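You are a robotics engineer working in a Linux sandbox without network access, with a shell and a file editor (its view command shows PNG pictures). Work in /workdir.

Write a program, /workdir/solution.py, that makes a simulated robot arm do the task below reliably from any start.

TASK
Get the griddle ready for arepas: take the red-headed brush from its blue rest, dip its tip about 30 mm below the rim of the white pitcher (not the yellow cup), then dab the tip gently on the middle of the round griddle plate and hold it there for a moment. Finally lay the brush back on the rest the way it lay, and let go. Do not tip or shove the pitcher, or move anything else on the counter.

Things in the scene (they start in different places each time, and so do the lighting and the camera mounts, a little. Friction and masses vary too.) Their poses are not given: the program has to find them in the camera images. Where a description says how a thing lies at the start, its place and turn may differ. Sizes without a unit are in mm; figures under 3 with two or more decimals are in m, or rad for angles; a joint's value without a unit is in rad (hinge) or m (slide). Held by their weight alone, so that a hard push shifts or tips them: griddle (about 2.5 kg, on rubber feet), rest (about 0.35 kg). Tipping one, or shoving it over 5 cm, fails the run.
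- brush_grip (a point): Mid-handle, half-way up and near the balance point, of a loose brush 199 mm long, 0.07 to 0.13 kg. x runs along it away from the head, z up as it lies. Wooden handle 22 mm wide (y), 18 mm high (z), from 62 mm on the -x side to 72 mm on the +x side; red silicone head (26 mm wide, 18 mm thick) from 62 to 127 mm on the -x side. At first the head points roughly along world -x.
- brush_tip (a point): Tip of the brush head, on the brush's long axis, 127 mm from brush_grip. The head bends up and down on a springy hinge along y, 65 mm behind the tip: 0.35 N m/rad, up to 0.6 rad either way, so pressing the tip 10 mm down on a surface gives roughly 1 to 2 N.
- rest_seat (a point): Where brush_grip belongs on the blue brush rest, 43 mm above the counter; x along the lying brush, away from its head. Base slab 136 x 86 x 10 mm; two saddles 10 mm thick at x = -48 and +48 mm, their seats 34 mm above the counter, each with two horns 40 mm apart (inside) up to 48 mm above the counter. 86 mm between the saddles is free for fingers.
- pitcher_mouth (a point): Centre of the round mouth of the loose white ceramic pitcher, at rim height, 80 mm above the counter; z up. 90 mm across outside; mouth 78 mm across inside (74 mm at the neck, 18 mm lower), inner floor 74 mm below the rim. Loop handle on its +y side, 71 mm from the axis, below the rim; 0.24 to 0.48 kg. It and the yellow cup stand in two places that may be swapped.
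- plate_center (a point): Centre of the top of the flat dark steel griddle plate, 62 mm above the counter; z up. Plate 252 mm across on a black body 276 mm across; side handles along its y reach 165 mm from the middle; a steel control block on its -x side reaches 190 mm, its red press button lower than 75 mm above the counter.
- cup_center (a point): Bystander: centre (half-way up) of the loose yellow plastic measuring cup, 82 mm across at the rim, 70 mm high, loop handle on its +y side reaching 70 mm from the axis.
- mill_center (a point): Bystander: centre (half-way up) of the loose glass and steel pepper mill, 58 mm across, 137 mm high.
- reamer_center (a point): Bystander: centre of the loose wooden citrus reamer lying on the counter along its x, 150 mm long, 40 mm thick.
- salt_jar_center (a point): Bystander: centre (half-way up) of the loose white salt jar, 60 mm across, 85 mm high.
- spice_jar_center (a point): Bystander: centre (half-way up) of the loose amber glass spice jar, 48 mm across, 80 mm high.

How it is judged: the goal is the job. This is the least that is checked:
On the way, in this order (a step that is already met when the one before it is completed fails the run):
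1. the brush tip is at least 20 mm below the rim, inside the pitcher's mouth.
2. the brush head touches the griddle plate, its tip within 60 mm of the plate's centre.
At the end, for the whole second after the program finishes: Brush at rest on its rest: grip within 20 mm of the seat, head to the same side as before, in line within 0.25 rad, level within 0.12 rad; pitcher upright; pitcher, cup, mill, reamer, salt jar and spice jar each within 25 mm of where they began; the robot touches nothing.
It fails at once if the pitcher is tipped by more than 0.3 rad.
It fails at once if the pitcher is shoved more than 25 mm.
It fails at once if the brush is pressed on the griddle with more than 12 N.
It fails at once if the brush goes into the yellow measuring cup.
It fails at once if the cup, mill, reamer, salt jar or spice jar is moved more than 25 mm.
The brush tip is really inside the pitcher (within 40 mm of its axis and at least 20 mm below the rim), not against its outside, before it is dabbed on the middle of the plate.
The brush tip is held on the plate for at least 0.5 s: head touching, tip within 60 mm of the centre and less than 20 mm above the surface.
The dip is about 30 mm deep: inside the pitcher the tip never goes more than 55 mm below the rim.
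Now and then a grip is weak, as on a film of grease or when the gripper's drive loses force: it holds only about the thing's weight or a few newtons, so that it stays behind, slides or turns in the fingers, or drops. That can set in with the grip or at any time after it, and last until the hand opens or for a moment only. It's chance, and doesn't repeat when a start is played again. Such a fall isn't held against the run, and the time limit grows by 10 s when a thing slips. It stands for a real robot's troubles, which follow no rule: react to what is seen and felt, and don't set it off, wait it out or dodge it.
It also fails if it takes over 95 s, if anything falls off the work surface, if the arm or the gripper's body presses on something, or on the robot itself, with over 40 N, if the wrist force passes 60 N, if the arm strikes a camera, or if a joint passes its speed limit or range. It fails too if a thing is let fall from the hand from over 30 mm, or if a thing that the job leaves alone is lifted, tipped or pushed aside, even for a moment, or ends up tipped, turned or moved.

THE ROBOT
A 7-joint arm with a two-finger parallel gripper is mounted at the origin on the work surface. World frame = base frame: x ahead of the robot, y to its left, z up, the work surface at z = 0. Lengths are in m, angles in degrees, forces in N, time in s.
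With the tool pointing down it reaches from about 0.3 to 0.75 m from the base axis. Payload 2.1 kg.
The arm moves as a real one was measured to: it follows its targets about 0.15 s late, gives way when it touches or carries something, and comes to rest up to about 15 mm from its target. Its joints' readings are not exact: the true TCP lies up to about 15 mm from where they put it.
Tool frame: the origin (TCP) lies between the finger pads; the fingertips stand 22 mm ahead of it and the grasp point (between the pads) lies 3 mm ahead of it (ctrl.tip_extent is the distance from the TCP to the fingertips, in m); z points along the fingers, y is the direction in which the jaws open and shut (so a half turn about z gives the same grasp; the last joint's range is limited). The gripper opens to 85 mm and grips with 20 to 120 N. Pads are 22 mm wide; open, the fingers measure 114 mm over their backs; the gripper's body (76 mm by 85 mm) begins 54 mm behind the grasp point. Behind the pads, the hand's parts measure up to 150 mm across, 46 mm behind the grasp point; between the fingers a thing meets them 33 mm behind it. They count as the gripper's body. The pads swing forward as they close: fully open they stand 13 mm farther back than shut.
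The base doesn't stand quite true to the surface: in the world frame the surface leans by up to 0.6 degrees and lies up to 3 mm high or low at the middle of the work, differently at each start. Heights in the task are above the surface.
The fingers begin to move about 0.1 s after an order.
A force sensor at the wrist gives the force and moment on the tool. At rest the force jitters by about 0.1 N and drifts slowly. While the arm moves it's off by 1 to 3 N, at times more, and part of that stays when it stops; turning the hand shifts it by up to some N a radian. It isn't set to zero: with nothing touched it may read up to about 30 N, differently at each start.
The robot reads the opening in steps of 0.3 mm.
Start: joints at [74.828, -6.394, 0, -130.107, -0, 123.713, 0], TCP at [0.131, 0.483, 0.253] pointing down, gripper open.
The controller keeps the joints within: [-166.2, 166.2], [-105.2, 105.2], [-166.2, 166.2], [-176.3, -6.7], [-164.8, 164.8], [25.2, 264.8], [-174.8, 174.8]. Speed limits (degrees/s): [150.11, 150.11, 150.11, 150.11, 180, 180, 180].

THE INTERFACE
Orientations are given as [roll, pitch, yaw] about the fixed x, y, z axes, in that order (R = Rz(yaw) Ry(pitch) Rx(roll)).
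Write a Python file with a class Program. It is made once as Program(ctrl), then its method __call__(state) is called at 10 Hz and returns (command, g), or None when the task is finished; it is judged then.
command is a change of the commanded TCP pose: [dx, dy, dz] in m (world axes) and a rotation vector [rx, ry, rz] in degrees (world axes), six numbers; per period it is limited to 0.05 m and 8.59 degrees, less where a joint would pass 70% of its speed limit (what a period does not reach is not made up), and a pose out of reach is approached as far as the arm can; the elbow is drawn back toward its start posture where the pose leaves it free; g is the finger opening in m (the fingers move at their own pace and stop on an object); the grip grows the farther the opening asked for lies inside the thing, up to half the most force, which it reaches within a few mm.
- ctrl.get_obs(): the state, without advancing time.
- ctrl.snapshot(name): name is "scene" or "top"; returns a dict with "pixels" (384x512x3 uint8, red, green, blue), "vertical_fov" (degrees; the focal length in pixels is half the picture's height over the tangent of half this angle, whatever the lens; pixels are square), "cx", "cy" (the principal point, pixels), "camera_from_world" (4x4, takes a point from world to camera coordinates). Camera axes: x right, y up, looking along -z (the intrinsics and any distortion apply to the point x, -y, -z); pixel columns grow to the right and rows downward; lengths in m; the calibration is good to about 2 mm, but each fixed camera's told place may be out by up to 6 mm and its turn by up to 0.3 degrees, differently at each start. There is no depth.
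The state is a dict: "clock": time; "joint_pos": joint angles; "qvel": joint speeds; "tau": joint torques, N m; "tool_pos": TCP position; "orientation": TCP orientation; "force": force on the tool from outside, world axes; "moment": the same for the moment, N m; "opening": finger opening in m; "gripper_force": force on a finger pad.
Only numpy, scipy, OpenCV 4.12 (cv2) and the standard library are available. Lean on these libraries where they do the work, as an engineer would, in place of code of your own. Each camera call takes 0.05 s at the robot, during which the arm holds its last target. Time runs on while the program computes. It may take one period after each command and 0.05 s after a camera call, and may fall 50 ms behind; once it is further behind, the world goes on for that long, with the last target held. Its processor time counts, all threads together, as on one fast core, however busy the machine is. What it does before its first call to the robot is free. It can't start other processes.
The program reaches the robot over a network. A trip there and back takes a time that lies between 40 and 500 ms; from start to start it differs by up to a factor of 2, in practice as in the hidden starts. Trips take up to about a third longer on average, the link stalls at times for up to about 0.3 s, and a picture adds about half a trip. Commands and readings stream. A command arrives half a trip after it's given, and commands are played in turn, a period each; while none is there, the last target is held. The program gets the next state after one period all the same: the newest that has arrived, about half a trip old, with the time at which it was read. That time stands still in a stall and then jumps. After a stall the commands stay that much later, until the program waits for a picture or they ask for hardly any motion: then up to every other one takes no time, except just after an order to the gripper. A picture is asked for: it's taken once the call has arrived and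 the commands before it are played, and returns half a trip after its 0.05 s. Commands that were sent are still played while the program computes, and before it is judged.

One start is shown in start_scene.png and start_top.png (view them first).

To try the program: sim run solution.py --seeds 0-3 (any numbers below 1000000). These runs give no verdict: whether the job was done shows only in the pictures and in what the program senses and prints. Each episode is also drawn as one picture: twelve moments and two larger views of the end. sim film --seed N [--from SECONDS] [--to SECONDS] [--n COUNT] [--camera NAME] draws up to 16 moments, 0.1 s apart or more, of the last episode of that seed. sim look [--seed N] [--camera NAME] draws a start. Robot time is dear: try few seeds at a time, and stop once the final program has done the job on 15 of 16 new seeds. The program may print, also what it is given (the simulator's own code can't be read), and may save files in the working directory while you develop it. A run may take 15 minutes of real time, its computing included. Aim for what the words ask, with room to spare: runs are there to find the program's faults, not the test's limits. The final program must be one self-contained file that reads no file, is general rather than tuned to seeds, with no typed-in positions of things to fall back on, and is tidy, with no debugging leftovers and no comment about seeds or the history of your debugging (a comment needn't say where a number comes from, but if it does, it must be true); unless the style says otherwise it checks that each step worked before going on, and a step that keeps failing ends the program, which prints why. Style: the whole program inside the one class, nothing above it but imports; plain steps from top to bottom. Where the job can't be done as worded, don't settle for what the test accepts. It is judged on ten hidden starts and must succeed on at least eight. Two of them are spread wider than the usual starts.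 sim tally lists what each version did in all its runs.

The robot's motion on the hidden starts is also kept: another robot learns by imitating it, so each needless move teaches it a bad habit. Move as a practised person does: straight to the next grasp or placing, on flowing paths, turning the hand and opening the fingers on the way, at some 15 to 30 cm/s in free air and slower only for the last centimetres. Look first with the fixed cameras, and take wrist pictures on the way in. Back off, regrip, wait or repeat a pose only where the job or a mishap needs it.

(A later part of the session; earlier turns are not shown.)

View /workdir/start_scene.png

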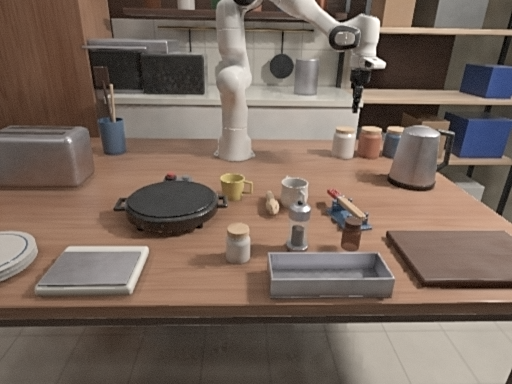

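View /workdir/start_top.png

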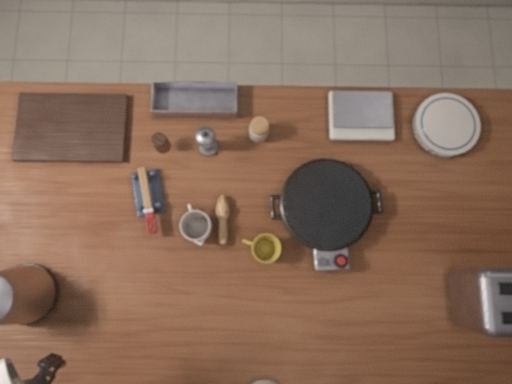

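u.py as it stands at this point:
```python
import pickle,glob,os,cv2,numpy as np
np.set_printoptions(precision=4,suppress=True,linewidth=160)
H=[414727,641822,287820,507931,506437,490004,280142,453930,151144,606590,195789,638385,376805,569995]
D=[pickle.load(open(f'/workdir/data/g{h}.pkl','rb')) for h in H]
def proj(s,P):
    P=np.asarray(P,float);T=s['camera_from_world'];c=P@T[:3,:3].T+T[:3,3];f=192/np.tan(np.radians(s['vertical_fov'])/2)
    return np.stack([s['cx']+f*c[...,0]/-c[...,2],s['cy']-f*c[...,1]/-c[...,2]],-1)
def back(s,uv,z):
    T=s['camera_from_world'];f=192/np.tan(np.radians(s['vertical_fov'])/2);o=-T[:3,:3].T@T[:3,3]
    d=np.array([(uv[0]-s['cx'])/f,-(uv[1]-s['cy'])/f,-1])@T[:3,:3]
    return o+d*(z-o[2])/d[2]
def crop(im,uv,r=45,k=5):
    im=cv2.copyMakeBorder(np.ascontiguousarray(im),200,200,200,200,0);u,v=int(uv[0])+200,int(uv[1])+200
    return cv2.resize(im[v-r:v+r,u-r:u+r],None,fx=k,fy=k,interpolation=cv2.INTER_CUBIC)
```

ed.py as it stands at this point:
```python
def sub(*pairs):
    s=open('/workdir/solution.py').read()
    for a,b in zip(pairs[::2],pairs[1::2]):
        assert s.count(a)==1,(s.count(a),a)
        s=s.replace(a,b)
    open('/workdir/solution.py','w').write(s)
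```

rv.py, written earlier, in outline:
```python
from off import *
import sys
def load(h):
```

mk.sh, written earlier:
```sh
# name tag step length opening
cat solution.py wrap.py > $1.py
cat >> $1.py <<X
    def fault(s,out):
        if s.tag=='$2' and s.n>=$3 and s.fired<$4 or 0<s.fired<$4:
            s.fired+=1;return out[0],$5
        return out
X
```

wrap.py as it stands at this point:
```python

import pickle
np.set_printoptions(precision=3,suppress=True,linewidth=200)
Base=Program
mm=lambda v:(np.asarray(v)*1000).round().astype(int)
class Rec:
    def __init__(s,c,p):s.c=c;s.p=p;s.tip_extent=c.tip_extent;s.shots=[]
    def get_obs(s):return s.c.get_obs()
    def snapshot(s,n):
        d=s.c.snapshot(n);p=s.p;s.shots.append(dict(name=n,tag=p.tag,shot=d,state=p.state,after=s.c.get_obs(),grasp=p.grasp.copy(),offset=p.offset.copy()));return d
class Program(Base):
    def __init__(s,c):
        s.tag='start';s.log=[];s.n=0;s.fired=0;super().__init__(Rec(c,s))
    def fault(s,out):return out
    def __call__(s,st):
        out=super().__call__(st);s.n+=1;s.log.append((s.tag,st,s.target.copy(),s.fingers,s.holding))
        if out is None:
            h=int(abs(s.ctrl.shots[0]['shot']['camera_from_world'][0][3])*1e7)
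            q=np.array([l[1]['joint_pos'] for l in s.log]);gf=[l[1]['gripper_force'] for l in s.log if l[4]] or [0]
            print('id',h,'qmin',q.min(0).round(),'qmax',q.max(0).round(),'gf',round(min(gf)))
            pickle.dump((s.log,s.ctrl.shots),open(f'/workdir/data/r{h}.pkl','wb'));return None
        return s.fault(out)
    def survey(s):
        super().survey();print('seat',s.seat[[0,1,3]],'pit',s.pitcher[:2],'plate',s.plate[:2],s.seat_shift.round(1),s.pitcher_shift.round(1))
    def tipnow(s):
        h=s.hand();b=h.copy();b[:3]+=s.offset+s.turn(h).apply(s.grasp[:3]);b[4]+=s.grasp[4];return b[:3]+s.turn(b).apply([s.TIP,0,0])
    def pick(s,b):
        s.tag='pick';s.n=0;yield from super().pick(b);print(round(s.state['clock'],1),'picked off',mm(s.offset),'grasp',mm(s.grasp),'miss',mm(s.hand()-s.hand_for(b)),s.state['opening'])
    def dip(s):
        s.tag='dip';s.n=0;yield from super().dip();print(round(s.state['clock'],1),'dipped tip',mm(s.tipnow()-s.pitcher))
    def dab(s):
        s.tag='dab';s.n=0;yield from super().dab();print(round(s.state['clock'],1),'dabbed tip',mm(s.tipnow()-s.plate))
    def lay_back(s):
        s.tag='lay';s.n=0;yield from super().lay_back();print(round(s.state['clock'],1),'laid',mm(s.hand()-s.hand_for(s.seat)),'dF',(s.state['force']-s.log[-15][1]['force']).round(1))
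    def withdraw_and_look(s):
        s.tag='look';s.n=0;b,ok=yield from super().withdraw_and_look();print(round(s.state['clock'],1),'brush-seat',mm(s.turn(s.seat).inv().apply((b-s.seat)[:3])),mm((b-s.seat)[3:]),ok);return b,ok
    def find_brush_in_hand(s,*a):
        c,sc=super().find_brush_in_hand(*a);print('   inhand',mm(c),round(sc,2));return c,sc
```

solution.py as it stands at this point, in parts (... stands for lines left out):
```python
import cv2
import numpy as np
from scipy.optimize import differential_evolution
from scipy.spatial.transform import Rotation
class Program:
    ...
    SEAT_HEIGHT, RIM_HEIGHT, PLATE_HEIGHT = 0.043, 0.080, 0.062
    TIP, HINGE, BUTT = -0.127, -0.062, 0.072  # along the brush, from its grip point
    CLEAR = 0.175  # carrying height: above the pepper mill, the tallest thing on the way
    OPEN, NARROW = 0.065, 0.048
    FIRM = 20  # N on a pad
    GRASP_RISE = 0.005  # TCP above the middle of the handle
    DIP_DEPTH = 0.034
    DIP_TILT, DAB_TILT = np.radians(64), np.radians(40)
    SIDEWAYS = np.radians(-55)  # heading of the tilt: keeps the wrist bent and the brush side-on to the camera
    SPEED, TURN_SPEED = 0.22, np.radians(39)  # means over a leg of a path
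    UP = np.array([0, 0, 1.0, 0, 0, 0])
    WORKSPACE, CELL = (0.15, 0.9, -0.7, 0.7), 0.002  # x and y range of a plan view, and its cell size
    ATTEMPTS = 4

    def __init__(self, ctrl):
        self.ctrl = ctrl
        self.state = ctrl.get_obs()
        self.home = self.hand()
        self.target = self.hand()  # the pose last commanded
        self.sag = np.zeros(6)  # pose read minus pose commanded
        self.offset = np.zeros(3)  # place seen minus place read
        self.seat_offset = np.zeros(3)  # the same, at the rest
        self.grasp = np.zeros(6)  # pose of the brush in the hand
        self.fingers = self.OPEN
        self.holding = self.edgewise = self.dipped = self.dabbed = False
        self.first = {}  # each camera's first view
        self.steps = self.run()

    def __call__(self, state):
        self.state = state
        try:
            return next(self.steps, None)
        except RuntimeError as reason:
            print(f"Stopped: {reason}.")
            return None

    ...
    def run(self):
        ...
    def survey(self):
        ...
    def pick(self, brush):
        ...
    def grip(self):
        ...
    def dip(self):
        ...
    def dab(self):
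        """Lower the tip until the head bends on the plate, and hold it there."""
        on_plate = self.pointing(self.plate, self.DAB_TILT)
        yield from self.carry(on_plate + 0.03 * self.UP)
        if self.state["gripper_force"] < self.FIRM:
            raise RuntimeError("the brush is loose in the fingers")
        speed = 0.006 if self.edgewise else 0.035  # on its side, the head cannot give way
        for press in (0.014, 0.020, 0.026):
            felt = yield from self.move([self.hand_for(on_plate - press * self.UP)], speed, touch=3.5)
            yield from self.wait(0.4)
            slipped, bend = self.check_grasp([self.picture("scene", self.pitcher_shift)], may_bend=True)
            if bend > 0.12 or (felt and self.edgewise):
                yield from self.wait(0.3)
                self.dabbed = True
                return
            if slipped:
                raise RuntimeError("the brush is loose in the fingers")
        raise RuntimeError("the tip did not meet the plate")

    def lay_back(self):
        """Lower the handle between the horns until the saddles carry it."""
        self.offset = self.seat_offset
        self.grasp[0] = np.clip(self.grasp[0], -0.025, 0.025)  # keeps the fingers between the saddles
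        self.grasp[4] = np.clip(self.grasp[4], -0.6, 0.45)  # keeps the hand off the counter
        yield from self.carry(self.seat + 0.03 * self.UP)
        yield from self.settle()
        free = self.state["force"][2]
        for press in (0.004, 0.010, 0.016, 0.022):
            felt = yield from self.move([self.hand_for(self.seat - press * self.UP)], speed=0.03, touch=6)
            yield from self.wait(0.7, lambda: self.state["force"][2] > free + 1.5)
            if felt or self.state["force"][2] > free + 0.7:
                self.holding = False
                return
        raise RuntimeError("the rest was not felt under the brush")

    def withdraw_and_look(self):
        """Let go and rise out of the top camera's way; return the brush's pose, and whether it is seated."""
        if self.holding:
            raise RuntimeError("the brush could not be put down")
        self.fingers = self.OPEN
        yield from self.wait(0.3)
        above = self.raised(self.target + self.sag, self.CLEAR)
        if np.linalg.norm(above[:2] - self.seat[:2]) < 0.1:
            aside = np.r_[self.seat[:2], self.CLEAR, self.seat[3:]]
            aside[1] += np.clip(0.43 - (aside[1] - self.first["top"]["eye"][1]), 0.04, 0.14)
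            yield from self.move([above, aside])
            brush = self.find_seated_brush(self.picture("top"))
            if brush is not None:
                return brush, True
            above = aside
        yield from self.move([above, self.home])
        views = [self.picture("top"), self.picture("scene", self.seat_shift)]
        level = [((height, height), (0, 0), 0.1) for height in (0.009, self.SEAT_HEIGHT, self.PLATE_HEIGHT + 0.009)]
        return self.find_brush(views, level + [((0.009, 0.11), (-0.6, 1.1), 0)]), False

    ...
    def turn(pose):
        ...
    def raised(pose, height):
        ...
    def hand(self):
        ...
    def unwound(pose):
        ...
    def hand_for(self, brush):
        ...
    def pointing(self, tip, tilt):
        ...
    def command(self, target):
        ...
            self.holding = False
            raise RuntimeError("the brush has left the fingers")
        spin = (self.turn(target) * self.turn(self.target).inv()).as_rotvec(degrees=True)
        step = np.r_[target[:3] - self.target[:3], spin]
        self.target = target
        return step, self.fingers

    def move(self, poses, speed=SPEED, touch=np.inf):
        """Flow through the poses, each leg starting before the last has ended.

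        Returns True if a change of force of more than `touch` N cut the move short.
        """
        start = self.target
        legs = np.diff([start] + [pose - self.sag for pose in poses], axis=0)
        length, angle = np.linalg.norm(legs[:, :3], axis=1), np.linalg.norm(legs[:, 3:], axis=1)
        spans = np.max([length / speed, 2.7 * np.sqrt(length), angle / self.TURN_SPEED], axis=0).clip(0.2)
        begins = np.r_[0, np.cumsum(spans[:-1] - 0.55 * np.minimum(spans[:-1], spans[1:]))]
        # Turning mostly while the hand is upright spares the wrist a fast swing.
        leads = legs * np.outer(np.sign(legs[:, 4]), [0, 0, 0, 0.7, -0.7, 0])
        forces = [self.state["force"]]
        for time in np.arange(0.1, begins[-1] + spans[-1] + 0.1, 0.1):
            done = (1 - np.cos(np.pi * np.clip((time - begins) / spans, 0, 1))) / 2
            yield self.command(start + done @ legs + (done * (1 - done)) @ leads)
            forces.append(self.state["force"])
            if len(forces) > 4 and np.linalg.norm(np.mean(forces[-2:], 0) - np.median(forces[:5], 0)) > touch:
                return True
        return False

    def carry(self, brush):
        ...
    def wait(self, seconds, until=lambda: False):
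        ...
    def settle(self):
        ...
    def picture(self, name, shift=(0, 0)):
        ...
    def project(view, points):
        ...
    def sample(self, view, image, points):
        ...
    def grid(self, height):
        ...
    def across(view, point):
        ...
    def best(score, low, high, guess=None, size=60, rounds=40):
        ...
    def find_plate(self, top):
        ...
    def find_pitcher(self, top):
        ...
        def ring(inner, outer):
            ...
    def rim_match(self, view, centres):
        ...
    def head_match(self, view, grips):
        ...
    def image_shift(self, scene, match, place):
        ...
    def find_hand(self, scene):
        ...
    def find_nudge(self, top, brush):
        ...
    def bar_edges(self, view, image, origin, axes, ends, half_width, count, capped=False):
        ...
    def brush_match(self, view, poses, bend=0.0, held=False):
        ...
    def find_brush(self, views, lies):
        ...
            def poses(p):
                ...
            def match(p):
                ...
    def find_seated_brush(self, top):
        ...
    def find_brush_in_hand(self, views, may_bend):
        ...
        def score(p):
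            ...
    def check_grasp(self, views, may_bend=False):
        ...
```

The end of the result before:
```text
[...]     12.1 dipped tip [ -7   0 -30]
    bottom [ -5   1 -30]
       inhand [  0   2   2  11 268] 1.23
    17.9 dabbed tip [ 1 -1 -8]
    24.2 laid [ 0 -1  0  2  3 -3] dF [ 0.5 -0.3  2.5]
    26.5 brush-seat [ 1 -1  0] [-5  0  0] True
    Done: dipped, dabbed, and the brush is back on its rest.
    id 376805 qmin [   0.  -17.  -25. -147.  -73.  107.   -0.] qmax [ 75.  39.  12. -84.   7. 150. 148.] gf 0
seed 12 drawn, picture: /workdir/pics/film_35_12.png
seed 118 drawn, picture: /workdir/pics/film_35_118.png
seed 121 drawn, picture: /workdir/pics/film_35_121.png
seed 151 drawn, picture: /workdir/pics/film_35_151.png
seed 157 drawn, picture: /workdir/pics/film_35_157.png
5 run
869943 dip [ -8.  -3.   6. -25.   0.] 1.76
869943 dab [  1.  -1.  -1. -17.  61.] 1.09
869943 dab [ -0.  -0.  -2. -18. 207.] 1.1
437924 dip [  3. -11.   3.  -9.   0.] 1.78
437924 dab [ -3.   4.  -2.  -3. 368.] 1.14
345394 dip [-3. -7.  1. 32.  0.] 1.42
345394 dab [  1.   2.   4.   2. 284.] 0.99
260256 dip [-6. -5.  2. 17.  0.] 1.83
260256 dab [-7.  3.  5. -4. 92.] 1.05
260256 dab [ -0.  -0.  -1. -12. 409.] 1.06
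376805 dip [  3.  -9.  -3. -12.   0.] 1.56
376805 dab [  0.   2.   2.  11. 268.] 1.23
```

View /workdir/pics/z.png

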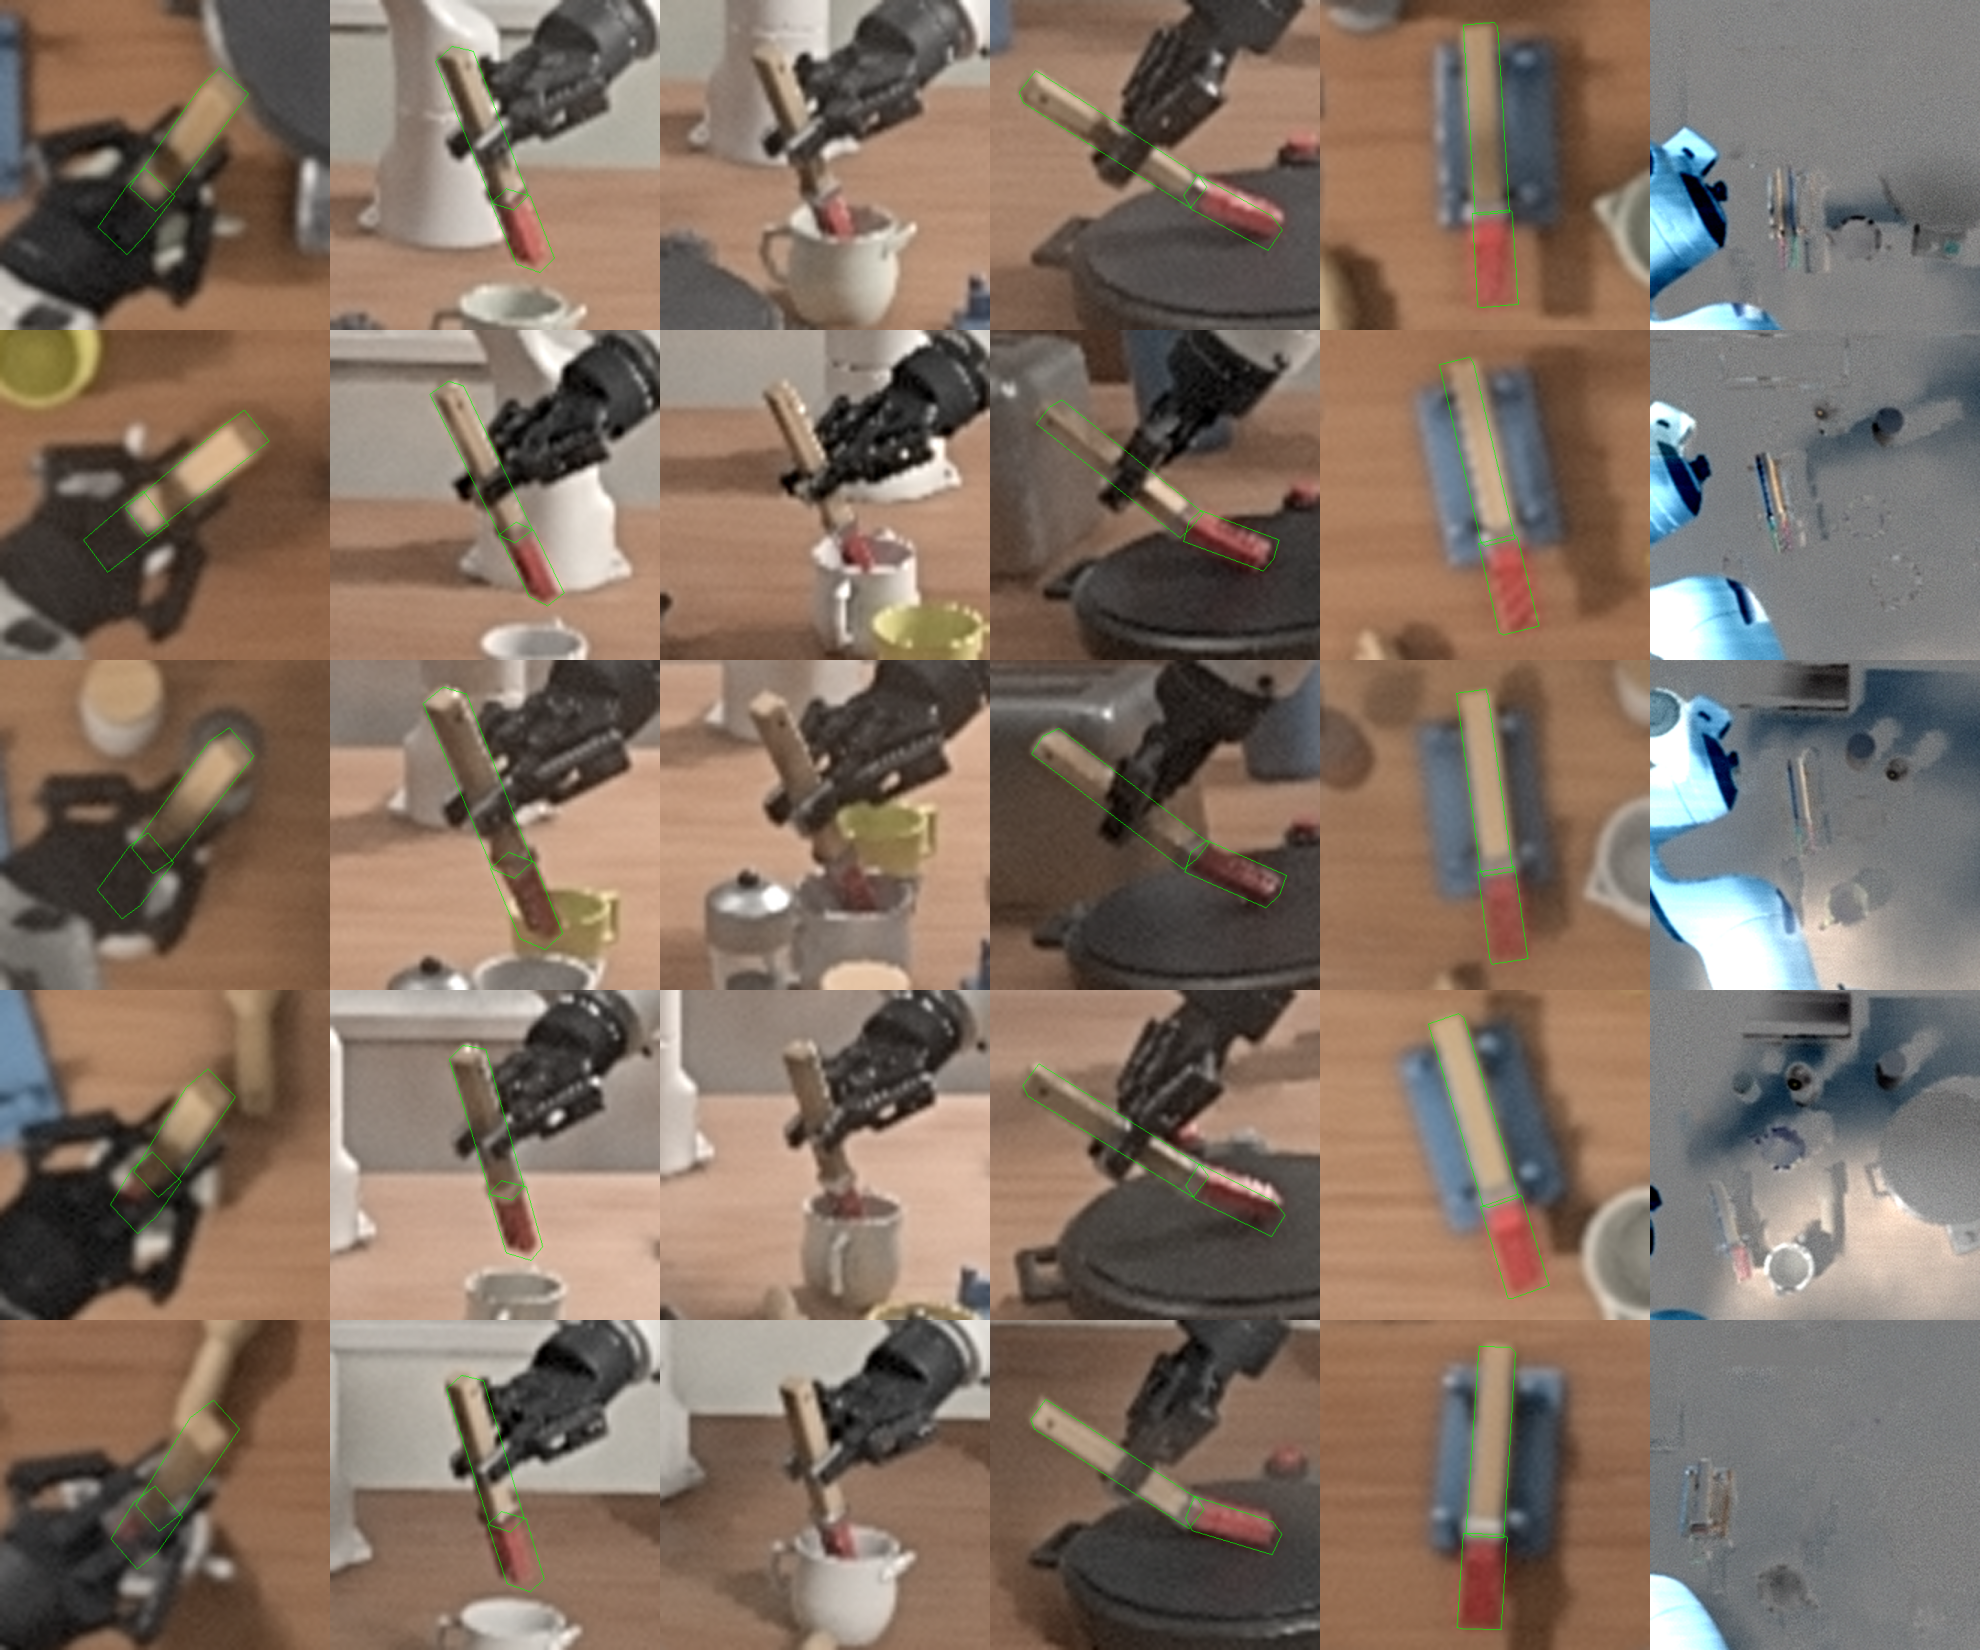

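```bash
cd /workdir; python3 - <<'E'
from u import *
np.set_printoptions(linewidth=250)
for h in (869943,437924,345394,260256,376805,490004,414727,641822):
    log,sh=pickle.load(open(f'data/r{h}.pkl','rb'))
    t=[s for s in sh if s['tag']=='dab'][0]['after']['clock']
    L=[l for l in log if l[1]['clock']<t+.45][-21:]
    print(h,np.array([l[1]['tool_pos'][2]*1000 for l in L]).round().astype(int));print('      ',np.array([l[1]['force'][2] for l in L]).round(1))
    print('   gf low while holding',[(l[0],round(l[1]['clock'],1),round(l[1]['gripper_force'])) for l in log if l[4] and l[1]['gripper_force']<40])
log,sh=pickle.load(open('data/r345394.pkl','rb'))
for t,st,c,g,h in log:
    if 6.7<st['clock']<8.2 or 24.2<st['clock']<27:print(t,round(st['clock'],2),(c[:3]*1000).round(),(st['tool_pos']*1000).round(1),st['orientation'].round(1),st['force'].round(1),round(st['opening'],3))
E
```

```text
869943 [259 232 212 199 186 178 178 179 180 178 174 171 162 156 150 147 144 142 140 140 140]
       [4.9 4.9 3.5 2.3 2.6 2.7 3.  3.6 3.4 3.7 4.1 3.9 4.1 3.5 3.4 4.5 5.  5.2 5.5 5.2 5.3]
   gf low while holding [('dip', 6.3, 0)]
437924 [259 252 224 208 187 182 173 172 173 173 171 166 163 155 149 144 142 138 136 134 134]
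       [-0.  -0.9 -0.2 -1.7 -2.2 -3.3 -2.6 -1.1 -0.8 -1.  -1.2 -1.1 -1.2 -0.3 -1.1 -0.6  0.2  0.6  0.8  1.1  1. ]
   gf low while holding [('dip', 6.5, 0)]
345394 [259 240 227 204 189 182 176 176 176 175 172 167 161 154 150 146 143 140 138 137 137]
       [-0.8  0.4 -0.3 -1.3 -1.8 -1.4 -1.3 -0.8 -0.8 -0.3 -0.1 -0.5 -0.9 -0.6 -0.5  0.2  0.5  0.9  1.   1.   1. ]
   gf low while holding [('dip', 6.8, 0)]
260256 [253 237 219 201 187 179 177 178 178 176 172 166 160 154 148 145 143 140 139 139 139]
       [-4.3 -4.6 -4.4 -6.1 -6.5 -6.3 -6.1 -5.3 -5.4 -5.2 -5.5 -5.6 -5.8 -5.8 -4.8 -4.4 -3.8 -3.6 -3.4 -3.5 -3.5]
   gf low while holding [('dip', 5.7, 0)]
376805 [243 221 200 187 178 177 178 178 177 174 169 163 157 153 148 145 143 141 139 139 139]
       [-2.  -2.6 -3.8 -3.5 -3.7 -3.  -2.7 -2.8 -2.4 -2.1 -2.2 -2.4 -2.6 -2.2 -1.  -0.5 -0.2  0.1 -0.6 -0.3 -0.3]
   gf low while holding [('dip', 5.8, 0)]
490004 [245 228 210 202 184 177 177 178 177 175 169 163 157 151 146 143 141 140 140 140 140]
       [-0.8 -1.7 -2.4 -2.7 -3.6 -2.9 -2.  -1.7 -1.6 -1.7 -1.6 -1.7 -2.  -1.9 -1.6 -1.3 -1.9 -1.5 -1.4 -1.5 -1.6]
   gf low while holding [('dip', 6.6, 35), ('dip', 6.7, 35), ('dip', 6.8, 35), ('dip', 6.9, 35), ('dip', 7.0, 35), ('dip', 7.1, 35), ('dip', 7.2, 35), ('dip', 7.3, 35), ('dip', 7.4, 35), ('dip', 7.5, 35), ('dip', 7.6, 35), ('dip', 7.7, 35), ('dip', 7.8, 35), ('dip', 7.9, 35), ('dip', 8.0, 35), ('dip', 8.1, 35), ('dip', 8.2, 35), ('dip', 8.3, 35), ('dip', 8.4, 35), ('dip', 8.5, 35), ('dip', 8.6, 35), ('dip', 8.7, 35), ('dip', 8.8, 35), ('dip', 8.9, 35), ('dip', 9.0, 35), ('dip', 9.1, 35), ('dip', 9.2, 35), ('dip', 9.3, 35), ('dip', 9.4, 35), ('dip', 9.5, 35), ('dip', 10.6, 35), ('dip', 10.7, 35), ('dip', 10.8, 35), ('dip', 10.9, 35), ('dip', 11.0, 35), ('dip', 11.1, 35), ('dip', 11.2, 35), ('dip', 11.3, 35), ('dip', 11.4, 35), ('dip', 11.5, 35), ('dip', 11.6, 35), ('dip', 11.7, 35), ('dip', 11.8, 35), ('dip', 11.9, 35), ('dip', 12.0, 35), ('dip', 12.1, 35), ('dip', 12.2, 35), ('dip',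 12.3, 35), ('dip', 12.4, 35), ('dip', 12.5, 35), ('dab', 12.6, 35), ('dab', 12.7, 35), ('dab', 12.8, 35), ('dab', 12.9, 35), ('dab', 13.0, 35), ('dab', 13.1, 35), ('dab', 13.2, 35), ('dab', 13.3, 35), ('dab', 13.4, 35), ('dab', 13.5, 35), ('dab', 13.6, 35), ('dab', 13.7, 35), ('dab', 13.8, 35), ('dab', 13.9, 35), ('dab', 14.0, 35), ('dab', 14.1, 35), ('dab', 14.2, 35), ('dab', 14.3, 35), ('dab', 14.4, 35), ('dab', 14.5, 35), ('dab', 14.6, 35), ('dab', 14.7, 35), ('dab', 14.8, 35), ('dab', 14.9, 35), ('dab', 15.0, 35), ('dab', 15.1, 35), ('dab', 15.2, 35), ('dab', 15.3, 35), ('dab', 15.4, 35), ('dab', 15.5, 35), ('dab', 15.6, 35), ('dab', 15.7, 35), ('dab', 15.8, 35), ('dab', 15.9, 35), ('dab', 16.0, 35), ('dab', 16.1, 35), ('dab', 16.2, 35), ('dab', 16.3, 35), ('dab', 16.4, 35), ('dab', 16.5, 35), ('dab', 16.6, 34)]
414727 [269 266 256 247 224 202 187 180 180 181 180 174 168 162 158 152 150 150 150 150 150]
       [-7.  -6.2 -6.4 -6.2 -6.2 -9.5 -9.2 -8.7 -7.6 -7.4 -7.6 -7.  -7.7 -8.2 -7.6 -7.5 -7.1 -7.3 -7.3 -7.4 -7.2]
   gf low while holding []
641822 [273 266 254 231 208 188 174 167 167 168 168 164 158 152 145 142 141 140 139 139 139]
       [-2.2 -2.5 -0.5 -2.4 -4.8 -4.6 -4.9 -4.7 -3.4 -3.5 -3.3 -3.3 -3.9 -4.1 -2.8 -2.8 -2.6 -2.6 -2.3 -2.2 -2.3]
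   gf low while holding []
pick 6.73 [664. 179.  41.] [657.7 178.3  41.9] [-179.9    0.3   10.2] [ 0.1 -1.5 -0.6] 0.065
dip 6.85 [664. 179.  45.] [658.  178.3  40.7] [-179.9    0.3   10.3] [-0.5 -1.3 -0.1] 0.064
dip 7.38 [664. 179.  54.] [659.5 178.9  41.6] [-179.8    0.1   10.8] [-0.6 -1.1  0.6] 0.021
dip 7.64 [664. 179.  70.] [659.5 178.9  41.6] [-179.8    0.1   10.9] [-0.6 -1.3  1.1] 0.021
dip 7.73 [664. 179.  89.] [659.5 178.9  41.6] [-179.8    0.1   10.9] [-0.4 -1.2  1.1] 0.021
dip 7.82 [664. 179. 110.] [659.5 178.9  41.6] [-179.8    0.1   10.9] [-0.6 -1.3  1. ] 0.021
dip 7.92 [663. 177. 132.] [659.6 178.9  41.7] [-179.8    0.1   10.9] [-0.6 -1.2 -0.1] 0.021
dip 8.04 [663. 174. 153.] [660.7 179.2  42.7] [-179.8   -0.    11. ] [-0.8 -1.2 -1.7] 0.021
dip 8.13 [662. 169. 171.] [664.3 180.   47.3] [-179.8   -0.5   11.1] [-0.2 -1.2 -1.8] 0.021
lay 24.28 [663. 172.  78.] [653.1 172.4 108.7] [-177.5   -0.4    7.2] [-0.2 -1.8 -1.6] 0.021
lay 24.35 [663. 172.  78.] [653.5 171.8  96.9] [-177.5   -0.3    7.3] [-0.4 -0.7 -1.5] 0.021
lay 24.45 [663. 172.  78.] [654.2 171.4  83.2] [-177.5   -0.3    7.4] [-0.2 -1.3 -1. ] 0.021
lay 24.57 [663. 172.  78.] [655.3 171.7  74.8] [-177.6   -0.4    7.5] [-0.1 -1.  -1.6] 0.021
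lay 24.69 [663. 172.  78.] [657. 172.  75.] [-177.8   -0.6    7.6] [ 0.  -0.8 -1.1] 0.021
lay 24.78 [663. 172.  76.] [658.6 172.1  76.3] [-178.    -0.8    7.6] [-0.2 -1.1 -1.1] 0.021
lay 24.88 [663. 172.  73.] [659.2 171.6  76.5] [-178.2   -0.9    7.7] [-0.2 -1.4 -1. ] 0.021
lay 24.98 [663. 172.  70.] [659.3 170.9  76.1] [-178.4   -0.9    7.8] [-0.4 -1.3 -1. ] 0.021
lay 25.08 [664. 173.  66.] [659.3 170.5  75.8] [-178.5   -0.9    7.9] [-0.3 -1.1 -1.2] 0.021
lay 25.18 [664. 173.  61.] [659.3 170.4  75.7] [-178.6   -0.9    7.9] [-0.3 -1.  -1. ] 0.021
lay 25.28 [665. 173.  56.] [659.2 170.3  75.4] [-178.7   -0.9    7.9] [-0.3 -1.  -1. ] 0.021
lay 25.37 [665. 173.  52.] [659.1 170.1  75.1] [-178.8   -0.9    8. ] [-0.2 -1.  -1.1] 0.021
lay 25.49 [665. 173.  48.] [658.6 170.   73.6] [-179.    -0.8    8.1] [ 0.1 -0.7 -0.5] 0.021
lay 25.55 [666. 174.  45.] [658.  169.9  72. ] [-179.1   -0.6    8.1] [-0.2 -0.7 -0.5] 0.021
lay 25.68 [666. 174.  42.] [656.7 170.   66.8] [-179.3   -0.3    8.4] [-0.4 -1.8 -1. ] 0.021
lay 25.77 [666. 174.  41.] [656.7 170.3  62.3] [-179.5   -0.2    8.6] [-0.7 -1.3 -0.4] 0.021
lay 25.88 [666. 174.  41.] [657.2 170.8  56.6] [-179.7   -0.1    8.9] [-0.4 -1.4 -0.4] 0.021
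look 25.97 [666. 174.  41.] [658.  171.3  53.4] [-179.8   -0.1    9.2] [-2.9 -1.9  6.3] 0.021
look 26.07 [666. 174.  41.] [658.6 171.9  51.1] [-180.    -0.1    9.6] [-0.4 -1.1 -0.2] 0.021
look 26.16 [666. 174.  41.] [658.4 172.   47.4] [179.9   0.1   9.9] [-0.  -1.7 -0.6] 0.021
look 26.28 [666. 174.  44.] [658.7 172.1  42.4] [179.7   0.1  10.3] [ 0.2 -1.4 -1.9] 0.021
look 26.35 [666. 174.  54.] [659.3 172.2  41.1] [179.6   0.1  10.5] [-3.3 -1.7  0.4] 0.021
look 26.48 [666. 174.  69.] [660.5 172.3  41.8] [179.5  -0.1  10.7] [-0.3 -1.2 -0.1] 0.024
look 26.57 [666. 174.  88.] [660.7 172.   41.8] [179.4  -0.1  10.7] [-0.4 -1.5  0.1] 0.036
look 26.65 [666. 175. 110.] [660.9 171.8  41.9] [179.3  -0.1  10.8] [-0.5 -1.3  0. ] 0.048
look 26.78 [666. 181. 131.] [661.1 171.6  42. ] [179.3  -0.1  10.8] [-0.4 -1.3 -0.1] 0.065
look 26.88 [666. 194. 150.] [662.4 172.   43.1] [179.3  -0.3  10.8] [-0.6 -1.3 -0.5] 0.065
look 26.95 [666. 211. 165.] [664.7 172.8  45.4] [179.3  -0.6  10.8] [ 0.  -0.6 -0.6] 0.065
```

```bash
cd /workdir; python3 - <<'E'
from ed import sub
s=open('solution.py').read()
cut=lambda a,b:s[s.index(a):s.index(b)]
sub(cut('    def move(self','    def carry'),'''    def move(self, poses, speed=SPEED, touch=np.inf, steer=False):
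        """Flow through the poses, each leg starting before the last has ended.

        `steer` keeps a slow descent on its line. Returns True if a change of force of more than
        `touch` N cut the move short.
        """
        start = self.target
        legs = np.diff([start] + [pose - self.sag for pose in poses], axis=0)
        length, angle = np.linalg.norm(legs[:, :3], axis=1), np.linalg.norm(legs[:, 3:], axis=1)
        spans = np.max([length / speed, 2.7 * np.sqrt(length), angle / self.TURN_SPEED], axis=0).clip(0.2)
        begins = np.r_[0, np.cumsum(spans[:-1] - 0.55 * np.minimum(spans[:-1], spans[1:]))]
        # Turning mostly while the hand is upright spares the wrist a fast swing.
        leads = legs * np.outer(np.sign(legs[:, 4]), [0, 0, 0, 0.7, -0.7, 0])
        sag, sent = self.sag, [start] * self.LAG
        self.forces = [self.state["force"]]
        for time in np.arange(0.1, begins[-1] + spans[-1] + 0.1, 0.1):
            if steer:
                drift = np.clip(self.hand() - sent[-self.LAG] - self.sag, -0.01, 0.01)
                self.sag = self.sag + 0.3 * drift * (1 - self.UP)
            done = (1 - np.cos(np.pi * np.clip((time - begins) / spans, 0, 1))) / 2
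            sent.append(start + done @ legs + (done * (1 - done)) @ leads + sag - self.sag)
            yield self.command(sent[-1])
            change = np.mean(self.forces[-2:], axis=0) - np.median(self.forces[:9], axis=0)
            if len(self.forces) > 4 and np.linalg.norm(change) > touch:
                return True
        return False

    def support(self):
        """The upward force that has set in, and lasts, since the last move began."""
        upward = np.array(self.forces)[:, 2]
        return upward[-2:].min() - np.median(upward[:12])

''','''        self.state = state
''','''        self.state = state
        self.forces.append(state["force"])
''','''        self.fingers = self.OPEN
        self.holding =''','''        self.forces = []  # wrist forces since the last move began
        self.fingers = self.OPEN
        self.holding =''','''    ATTEMPTS =''','''    LAG = 4  # periods from a command to the reading that shows it, roughly
    ATTEMPTS =''',
'if bend > 0.12 or (felt and self.edgewise):','if bend > 0.12 or (bend > 0.03 and self.support() > 1.2) or (felt and self.edgewise):',
cut('        free = self.state["force"][2]','        raise RuntimeError("the rest was not felt'),'''        free = np.median(self.forces[-3:], axis=0)[2]

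        def load():
            return min(force[2] for force in self.forces[-2:]) - free

        for press in (0.004, 0.010, 0.016, 0.022):
            goal = self.hand_for(self.seat - press * self.UP)
            yield from self.move([goal], speed=0.03, touch=6, steer=True)
            yield from self.wait(0.8, lambda: load() > 1.5)
            if load() > 0.7:
                self.holding = False
                return
''')
s=open('solution.py').read()
sub(cut('    def support','    def carry'),'','''            if bend > 0.12 or (bend > 0.03 and self.support() > 1.2)''','''            load = self.state["force"][2] - np.median(self.forces[:13], axis=0)[2]
            if bend > 0.12 or (bend > 0.03 and load > 1.2)''')
E
sed -i 's/s.log.append((s.tag,st,/s.log.append((s.tag,s.state,/' wrap.py
cat solution.py wrap.py > dev.py; sh mk.sh fa dip 1 9 0.03; sh mk.sh fb lay 22 3 0.03; sh mk.sh fc dab 33 3 0.03; sh mk.sh fd dip 30 1 0.0222
(sim run dev.py --seeds 151,7; sim run fa.py --seeds 11; sim run fb.py --seeds 13; sim run fc.py --seeds 8; sim run fd.py --seeds 2) | tee o.txt
```

```text
seed 151: ran (30.87 s, 0.72 s of it while the program computed)
  peaks (forces smoothed over 0.04 s; joint_speed as a share of its limit): {'wrist_N': 7.2, 'joint_speed': 0.59}
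  printed:
    seat [0.659 0.187 0.184] pit [0.604 0.06 ] plate [ 0.487 -0.381] [-1.   2.4] [-0.7  2.6]
    7.4 picked off [-3 13  8] grasp [ 1  0 -7  0  2  0] miss [-1  5  0  5  0  4] 0.021357
       inhand [-2 -7  1 35  0] 1.41
    13.6 dipped tip [-10   6 -31]
       inhand [  0   0   4   6 293] 1.0
    19.6 dabbed tip [-2  0 -6]
    26.9 laid [ 1  1 -1  9 -4 -4] dF [-1.6  0.2  5. ]
    29.4 brush-seat [2 0 0] [0 0 0] True
    Done: dipped, dabbed, and the brush is back on its rest.
    id 345394 qmin [ -17.   -6.  -28. -133.  -89.  117.   -0.] qmax [ 75.  42.  13. -76.   8. 152. 140.] gf 59
seed 7: ran (28.02 s, 0.82 s of it while the program computed)
  peaks (forces smoothed over 0.04 s; joint_speed as a share of its limit): {'wrist_N': 3.3, 'joint_speed': 0.56}
  printed:
    seat [0.588 0.381 0.49 ] pit [0.47  0.072] plate [ 0.501 -0.208] [ 0.9 -0.7] [ 1.7 -1. ]
    6.2 picked off [-3  7  5] grasp [ 1  0 -6  0  3  0] miss [-3  5  0  4  0  6] 0.021357
       inhand [ -4  -4   5 -18   0] 1.79
    12.5 dipped tip [-10   5 -31]
       inhand [ -1   0  -1  -7 264] 1.22
    17.6 dabbed tip [-1 -4 -9]
    24.4 laid [ 1  2 -1  7 -1 -3] dF [-0.5 -0.5  1.6]
    26.6 brush-seat [2 2 0] [21  0  0] True
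    Done: dipped, dabbed, and the brush is back on its rest.
    id 453930 qmin [ -10.  -14.  -20. -149.  -94.  115.   -0.] qmax [ 75.  44.  15. -71.   6. 150. 148.] gf 58
seed 7 drawn, picture: /workdir/pics/film_37_7.png
seed 151 drawn, picture: /workdir/pics/film_37_151.png
2 run
seed 11: ran (38.58 s, 2.79 s of it while the program computed)
  peaks (forces smoothed over 0.04 s; joint_speed as a share of its limit): {'wrist_N': 10.2, 'joint_speed': 0.46}
  printed:
    seat [0.525 0.339 0.215] pit [ 0.496 -0.025] plate [ 0.445 -0.302] [-1.7  2.3] [-1.5  1.6]
    6.0 picked off [-5  9 10] grasp [ 2  0 -7  0  3  0] miss [-2  8  0 -9  0  9] 0.021357
    Mishap: the brush has left the fingers.
    11.0 brush-seat [2 9 0] [-36   0   0] False
    18.0 picked off [-5  7 11] grasp [-1  0 -6  0  1  0] miss [-1  5  0  8  0 12] 0.021357
       inhand [ -2  -5   6 -36   0] 1.66
    23.9 dipped tip [ -9   8 -31]
       inhand [  2   3  -8   2 398] 1.1
    28.9 dabbed tip [  1 -11 -13]
    34.9 laid [ -1  -1  13 -15   8   5] dF [-0.6 -1.5  9.2]
    37.1 brush-seat [0 1 0] [-1  0  0] True
    Done: dipped, dabbed, and the brush is back on its rest.
    id 638385 qmin [ -21.  -11.  -21. -144.  -95.  121.   -1.] qmax [ 75.  34.  14. -85.   5. 150. 148.] gf 0
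seed 11 drawn, picture: /workdir/pics/film_38_11.png
1 run
seed 13: ran (47.65 s, 3.03 s of it while the program computed)
  peaks (forces smoothed over 0.04 s; joint_speed as a share of its limit): {'wrist_N': 19.3, 'joint_speed': 0.44}
  printed:
    seat [0.466 0.378 0.009] pit [0.525 0.108] plate [ 0.506 -0.218] [-1.2 -0.3] [-0.3 -0.1]
    6.0 picked off [1 5 1] grasp [-1  0 -6  0  6  0] miss [0 1 0 0 0 1] 0.021357
       inhand [ -6  -1   4 -29   0] 1.85
    11.5 dipped tip [ -9   4 -32]
       inhand [  1   1   0   0 107] 1.22
    16.8 dabbed tip [-1 -4 -8]
    Mishap: the brush has left the fingers.
    24.8 brush-seat [ -66 -301  -34] [-1062     0     0] False
    36.4 picked off [-2 11 18] grasp [ -4   0 -35   0 -20   0] miss [  2   1   0 -17   0   5] 0.020679
    44.0 laid [  0   0 -15   2   1  -1] dF [-1.1 -0.8  4.9]
    46.2 brush-seat [-9  2  0] [60  0  0] True
    Done: dipped, dabbed, and the brush is back on its rest.
    id 569995 qmin [ -10.  -25.  -23. -157.  -90.  122.   -1.] qmax [ 75.  28.  17. -99.   4. 165. 143.] gf 0
seed 13 drawn, picture: /workdir/pics/film_39_13.png
1 run
seed 8: ran (51.58 s, 2.85 s of it while the program computed)
  peaks (forces smoothed over 0.04 s; joint_speed as a share of its limit): {'wrist_N': 14.45, 'joint_speed': 0.66}
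  printed:
    seat [ 0.507  0.346 -0.208] pit [0.592 0.05 ] plate [ 0.468 -0.237] [1.  2.2] [1.6 2.4]
    6.8 picked off [-1  1  5] grasp [ 2  0 -7  0  6  0] miss [ 0  0  0 -4  0  4] 0.021357
       inhand [ -5   0   8 -21   0] 1.58
    12.6 dipped tip [ -8   1 -30]
       inhand [   0   -2    1 -602  -32] 0.26
    Mishap: the brush is not to be seen in the hand.
    Mishap: the brush has left the fingers.
    23.4 brush-seat [ 185 -852  -34] [-784    0    0] False
    36.2 picked off [0 1 5] grasp [  6   0 -23   0  30   0] miss [ -6  -4   0  -3   0 -17] 0.020679
       inhand [ -4  -2   6  -5 351] 1.2
    41.1 dabbed tip [-12  13  -6]
    47.7 laid [ 3  2 -2  9  3  8] dF [-1.2 -0.8  3.7]
    50.0 brush-seat [0 5 0] [-33   0   0] True
    Done: dipped, dabbed, and the brush is back on its rest.
    id 151144 qmin [ -44.  -47.  -39. -171.  -90.  119.   -0.] qmax [ 75.  51.  16. -76.  17. 150. 141.] gf 0
seed 8 drawn, picture: /workdir/pics/film_40_8.png
1 run
seed 2: ran (28.1 s, 0.82 s of it while the program computed)
  peaks (forces smoothed over 0.04 s; joint_speed as a share of its limit): {'wrist_N': 3.29, 'joint_speed': 0.59}
  printed:
    seat [0.629 0.278 0.462] pit [0.528 0.056] plate [ 0.562 -0.277] [-0.5  0.6] [0.4 0.5]
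    6.4 picked off [0 9 1] grasp [-1  0 -5  0  4  0] miss [-2  3  0  5  0  6] 0.021357
       inhand [ -6   1  -1 -21   0] 1.8
    12.3 dipped tip [-10   5 -32]
       inhand [ -9   1   0 -12 285] 1.09
    17.5 dabbed tip [ -2   7 -14]
    24.2 laid [ 1  2  0 10 -3 -5] dF [-0.2  0.2  1.4]
    26.6 brush-seat [1 1 0] [21  0  0] True
    Done: dipped, dabbed, and the brush is back on its rest.
    id 287820 qmin [  -8.   -6.  -21. -140.  -94.  114.   -6.] qmax [ 75.  45.  15. -67.   7. 151. 144.] gf 59
seed 2 drawn, picture: /workdir/pics/film_41_2.png
1 run
```

```bash
cd /workdir; cat > v4.py <<'E'
from rv import *
ims=[];A=[]
for f in sorted(glob.glob('data/r*.pkl')):
    h=f[6:-4];p,log,sh=load(h)
    if sh[3]['tag']!='pick':continue
    s,g=sh[2],sh[3];p.ctrl=C(g['after'],g['shot'],None);top=p.picture('top');hand=p.hand();ey=p.turn(p.seat).apply([0,1,0])
    n=p.find_nudge(top,p.seat)@ey;true=(p.seat[:3]-hand[:3])@ey+n
    bh=p.image_shift(p.first['scene'],p.head_match,p.seat[:3]);p.ctrl=C(s['after'],None,s['shot'])
    e=[true-p.find_hand(p.picture('scene',x))@ey for x in (p.seat_shift,bh,p.pitcher_shift)]
    print(h,p.seat[[1,3]].round(2),'nudge %.1f true %.1f'%(n*1e3,true*1e3),'err blend/head/pit',(np.array(e)*1e3).round(1),(bh-p.pitcher_shift).round(1))
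    v=p.picture('scene',p.seat_shift);o=p.find_hand(v);hd=p.hand();c=p.project(v,hd[:3]+[0,0,.03]).astype(int);im=crop(s['shot']['pixels'][...,::-1],c,40,6)
    for sd in(-1,1):
      for P in([(x,sd*y,z) for x in(-11,11) for y in(32,41) for z in(-16,24)],[(x,sd*y,z) for x in(-13,13) for y,z in[(33, 20), (42, 20), (64, 33), (69, 88), (0, 92), (0, 68)]]):
        cv2.polylines(im,[cv2.convexHull(((p.project(v,hd[:3]+o+p.turn(hd).apply(np.array(P)/1e3))-c+40.5)*6).astype('i4'))],True,(0,255,0))
    ims.append(im)
sheet(ims,4,s=480)
E
python3 v4.py
```

View /workdir/pics/z.png

```text
151144 [ 0.35 -0.21] nudge 0.0 true 0.4 err blend/head/pit [-0.1 -1.7  1.4] [-0.9 -0.2]
195789 [ 0.33 -0.38] nudge 0.0 true 2.4 err blend/head/pit [-0.9 -1.7  0. ] [-0.6 -0.7]
260256 [0.32 0.34] nudge 2.7 true 0.9 err blend/head/pit [2.5 1.  5.3] [-1.5  1. ]
287820 [0.28 0.46] nudge 2.9 true 7.2 err blend/head/pit [2.2 1.2 4. ] [-1.4  0.2]
345394 [0.19 0.18] nudge 4.7 true 13.0 err blend/head/pit [4.2 3.6 4.8] [-0.4 -0.3]
376805 [ 0.37 -0.01] nudge 9.1 true 9.2 err blend/head/pit [9.2 9.2 9.2] [-4.  -1.2]
437924 [0.24 0.24] nudge 6.2 true 6.1 err blend/head/pit [5.2 5.2 5.8] [-0.3 -0. ]
453930 [0.38 0.49] nudge 5.4 true 7.6 err blend/head/pit [4.8 3.9 6.9] [-1.3  0.4]
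569995 [0.38 0.01] nudge 0.0 true 4.1 err blend/head/pit [-1.2 -2.8  1.8] [-1.4 -0.4]
638385 [0.34 0.22] nudge 7.6 true 8.8 err blend/head/pit [6.7 6.7 7.5] [-0.3  1. ]
869943 [0.21 0.05] nudge 0.0 true 4.7 err blend/head/pit [-0.4 -1.2  1.1] [-0.6 -0.6]
```

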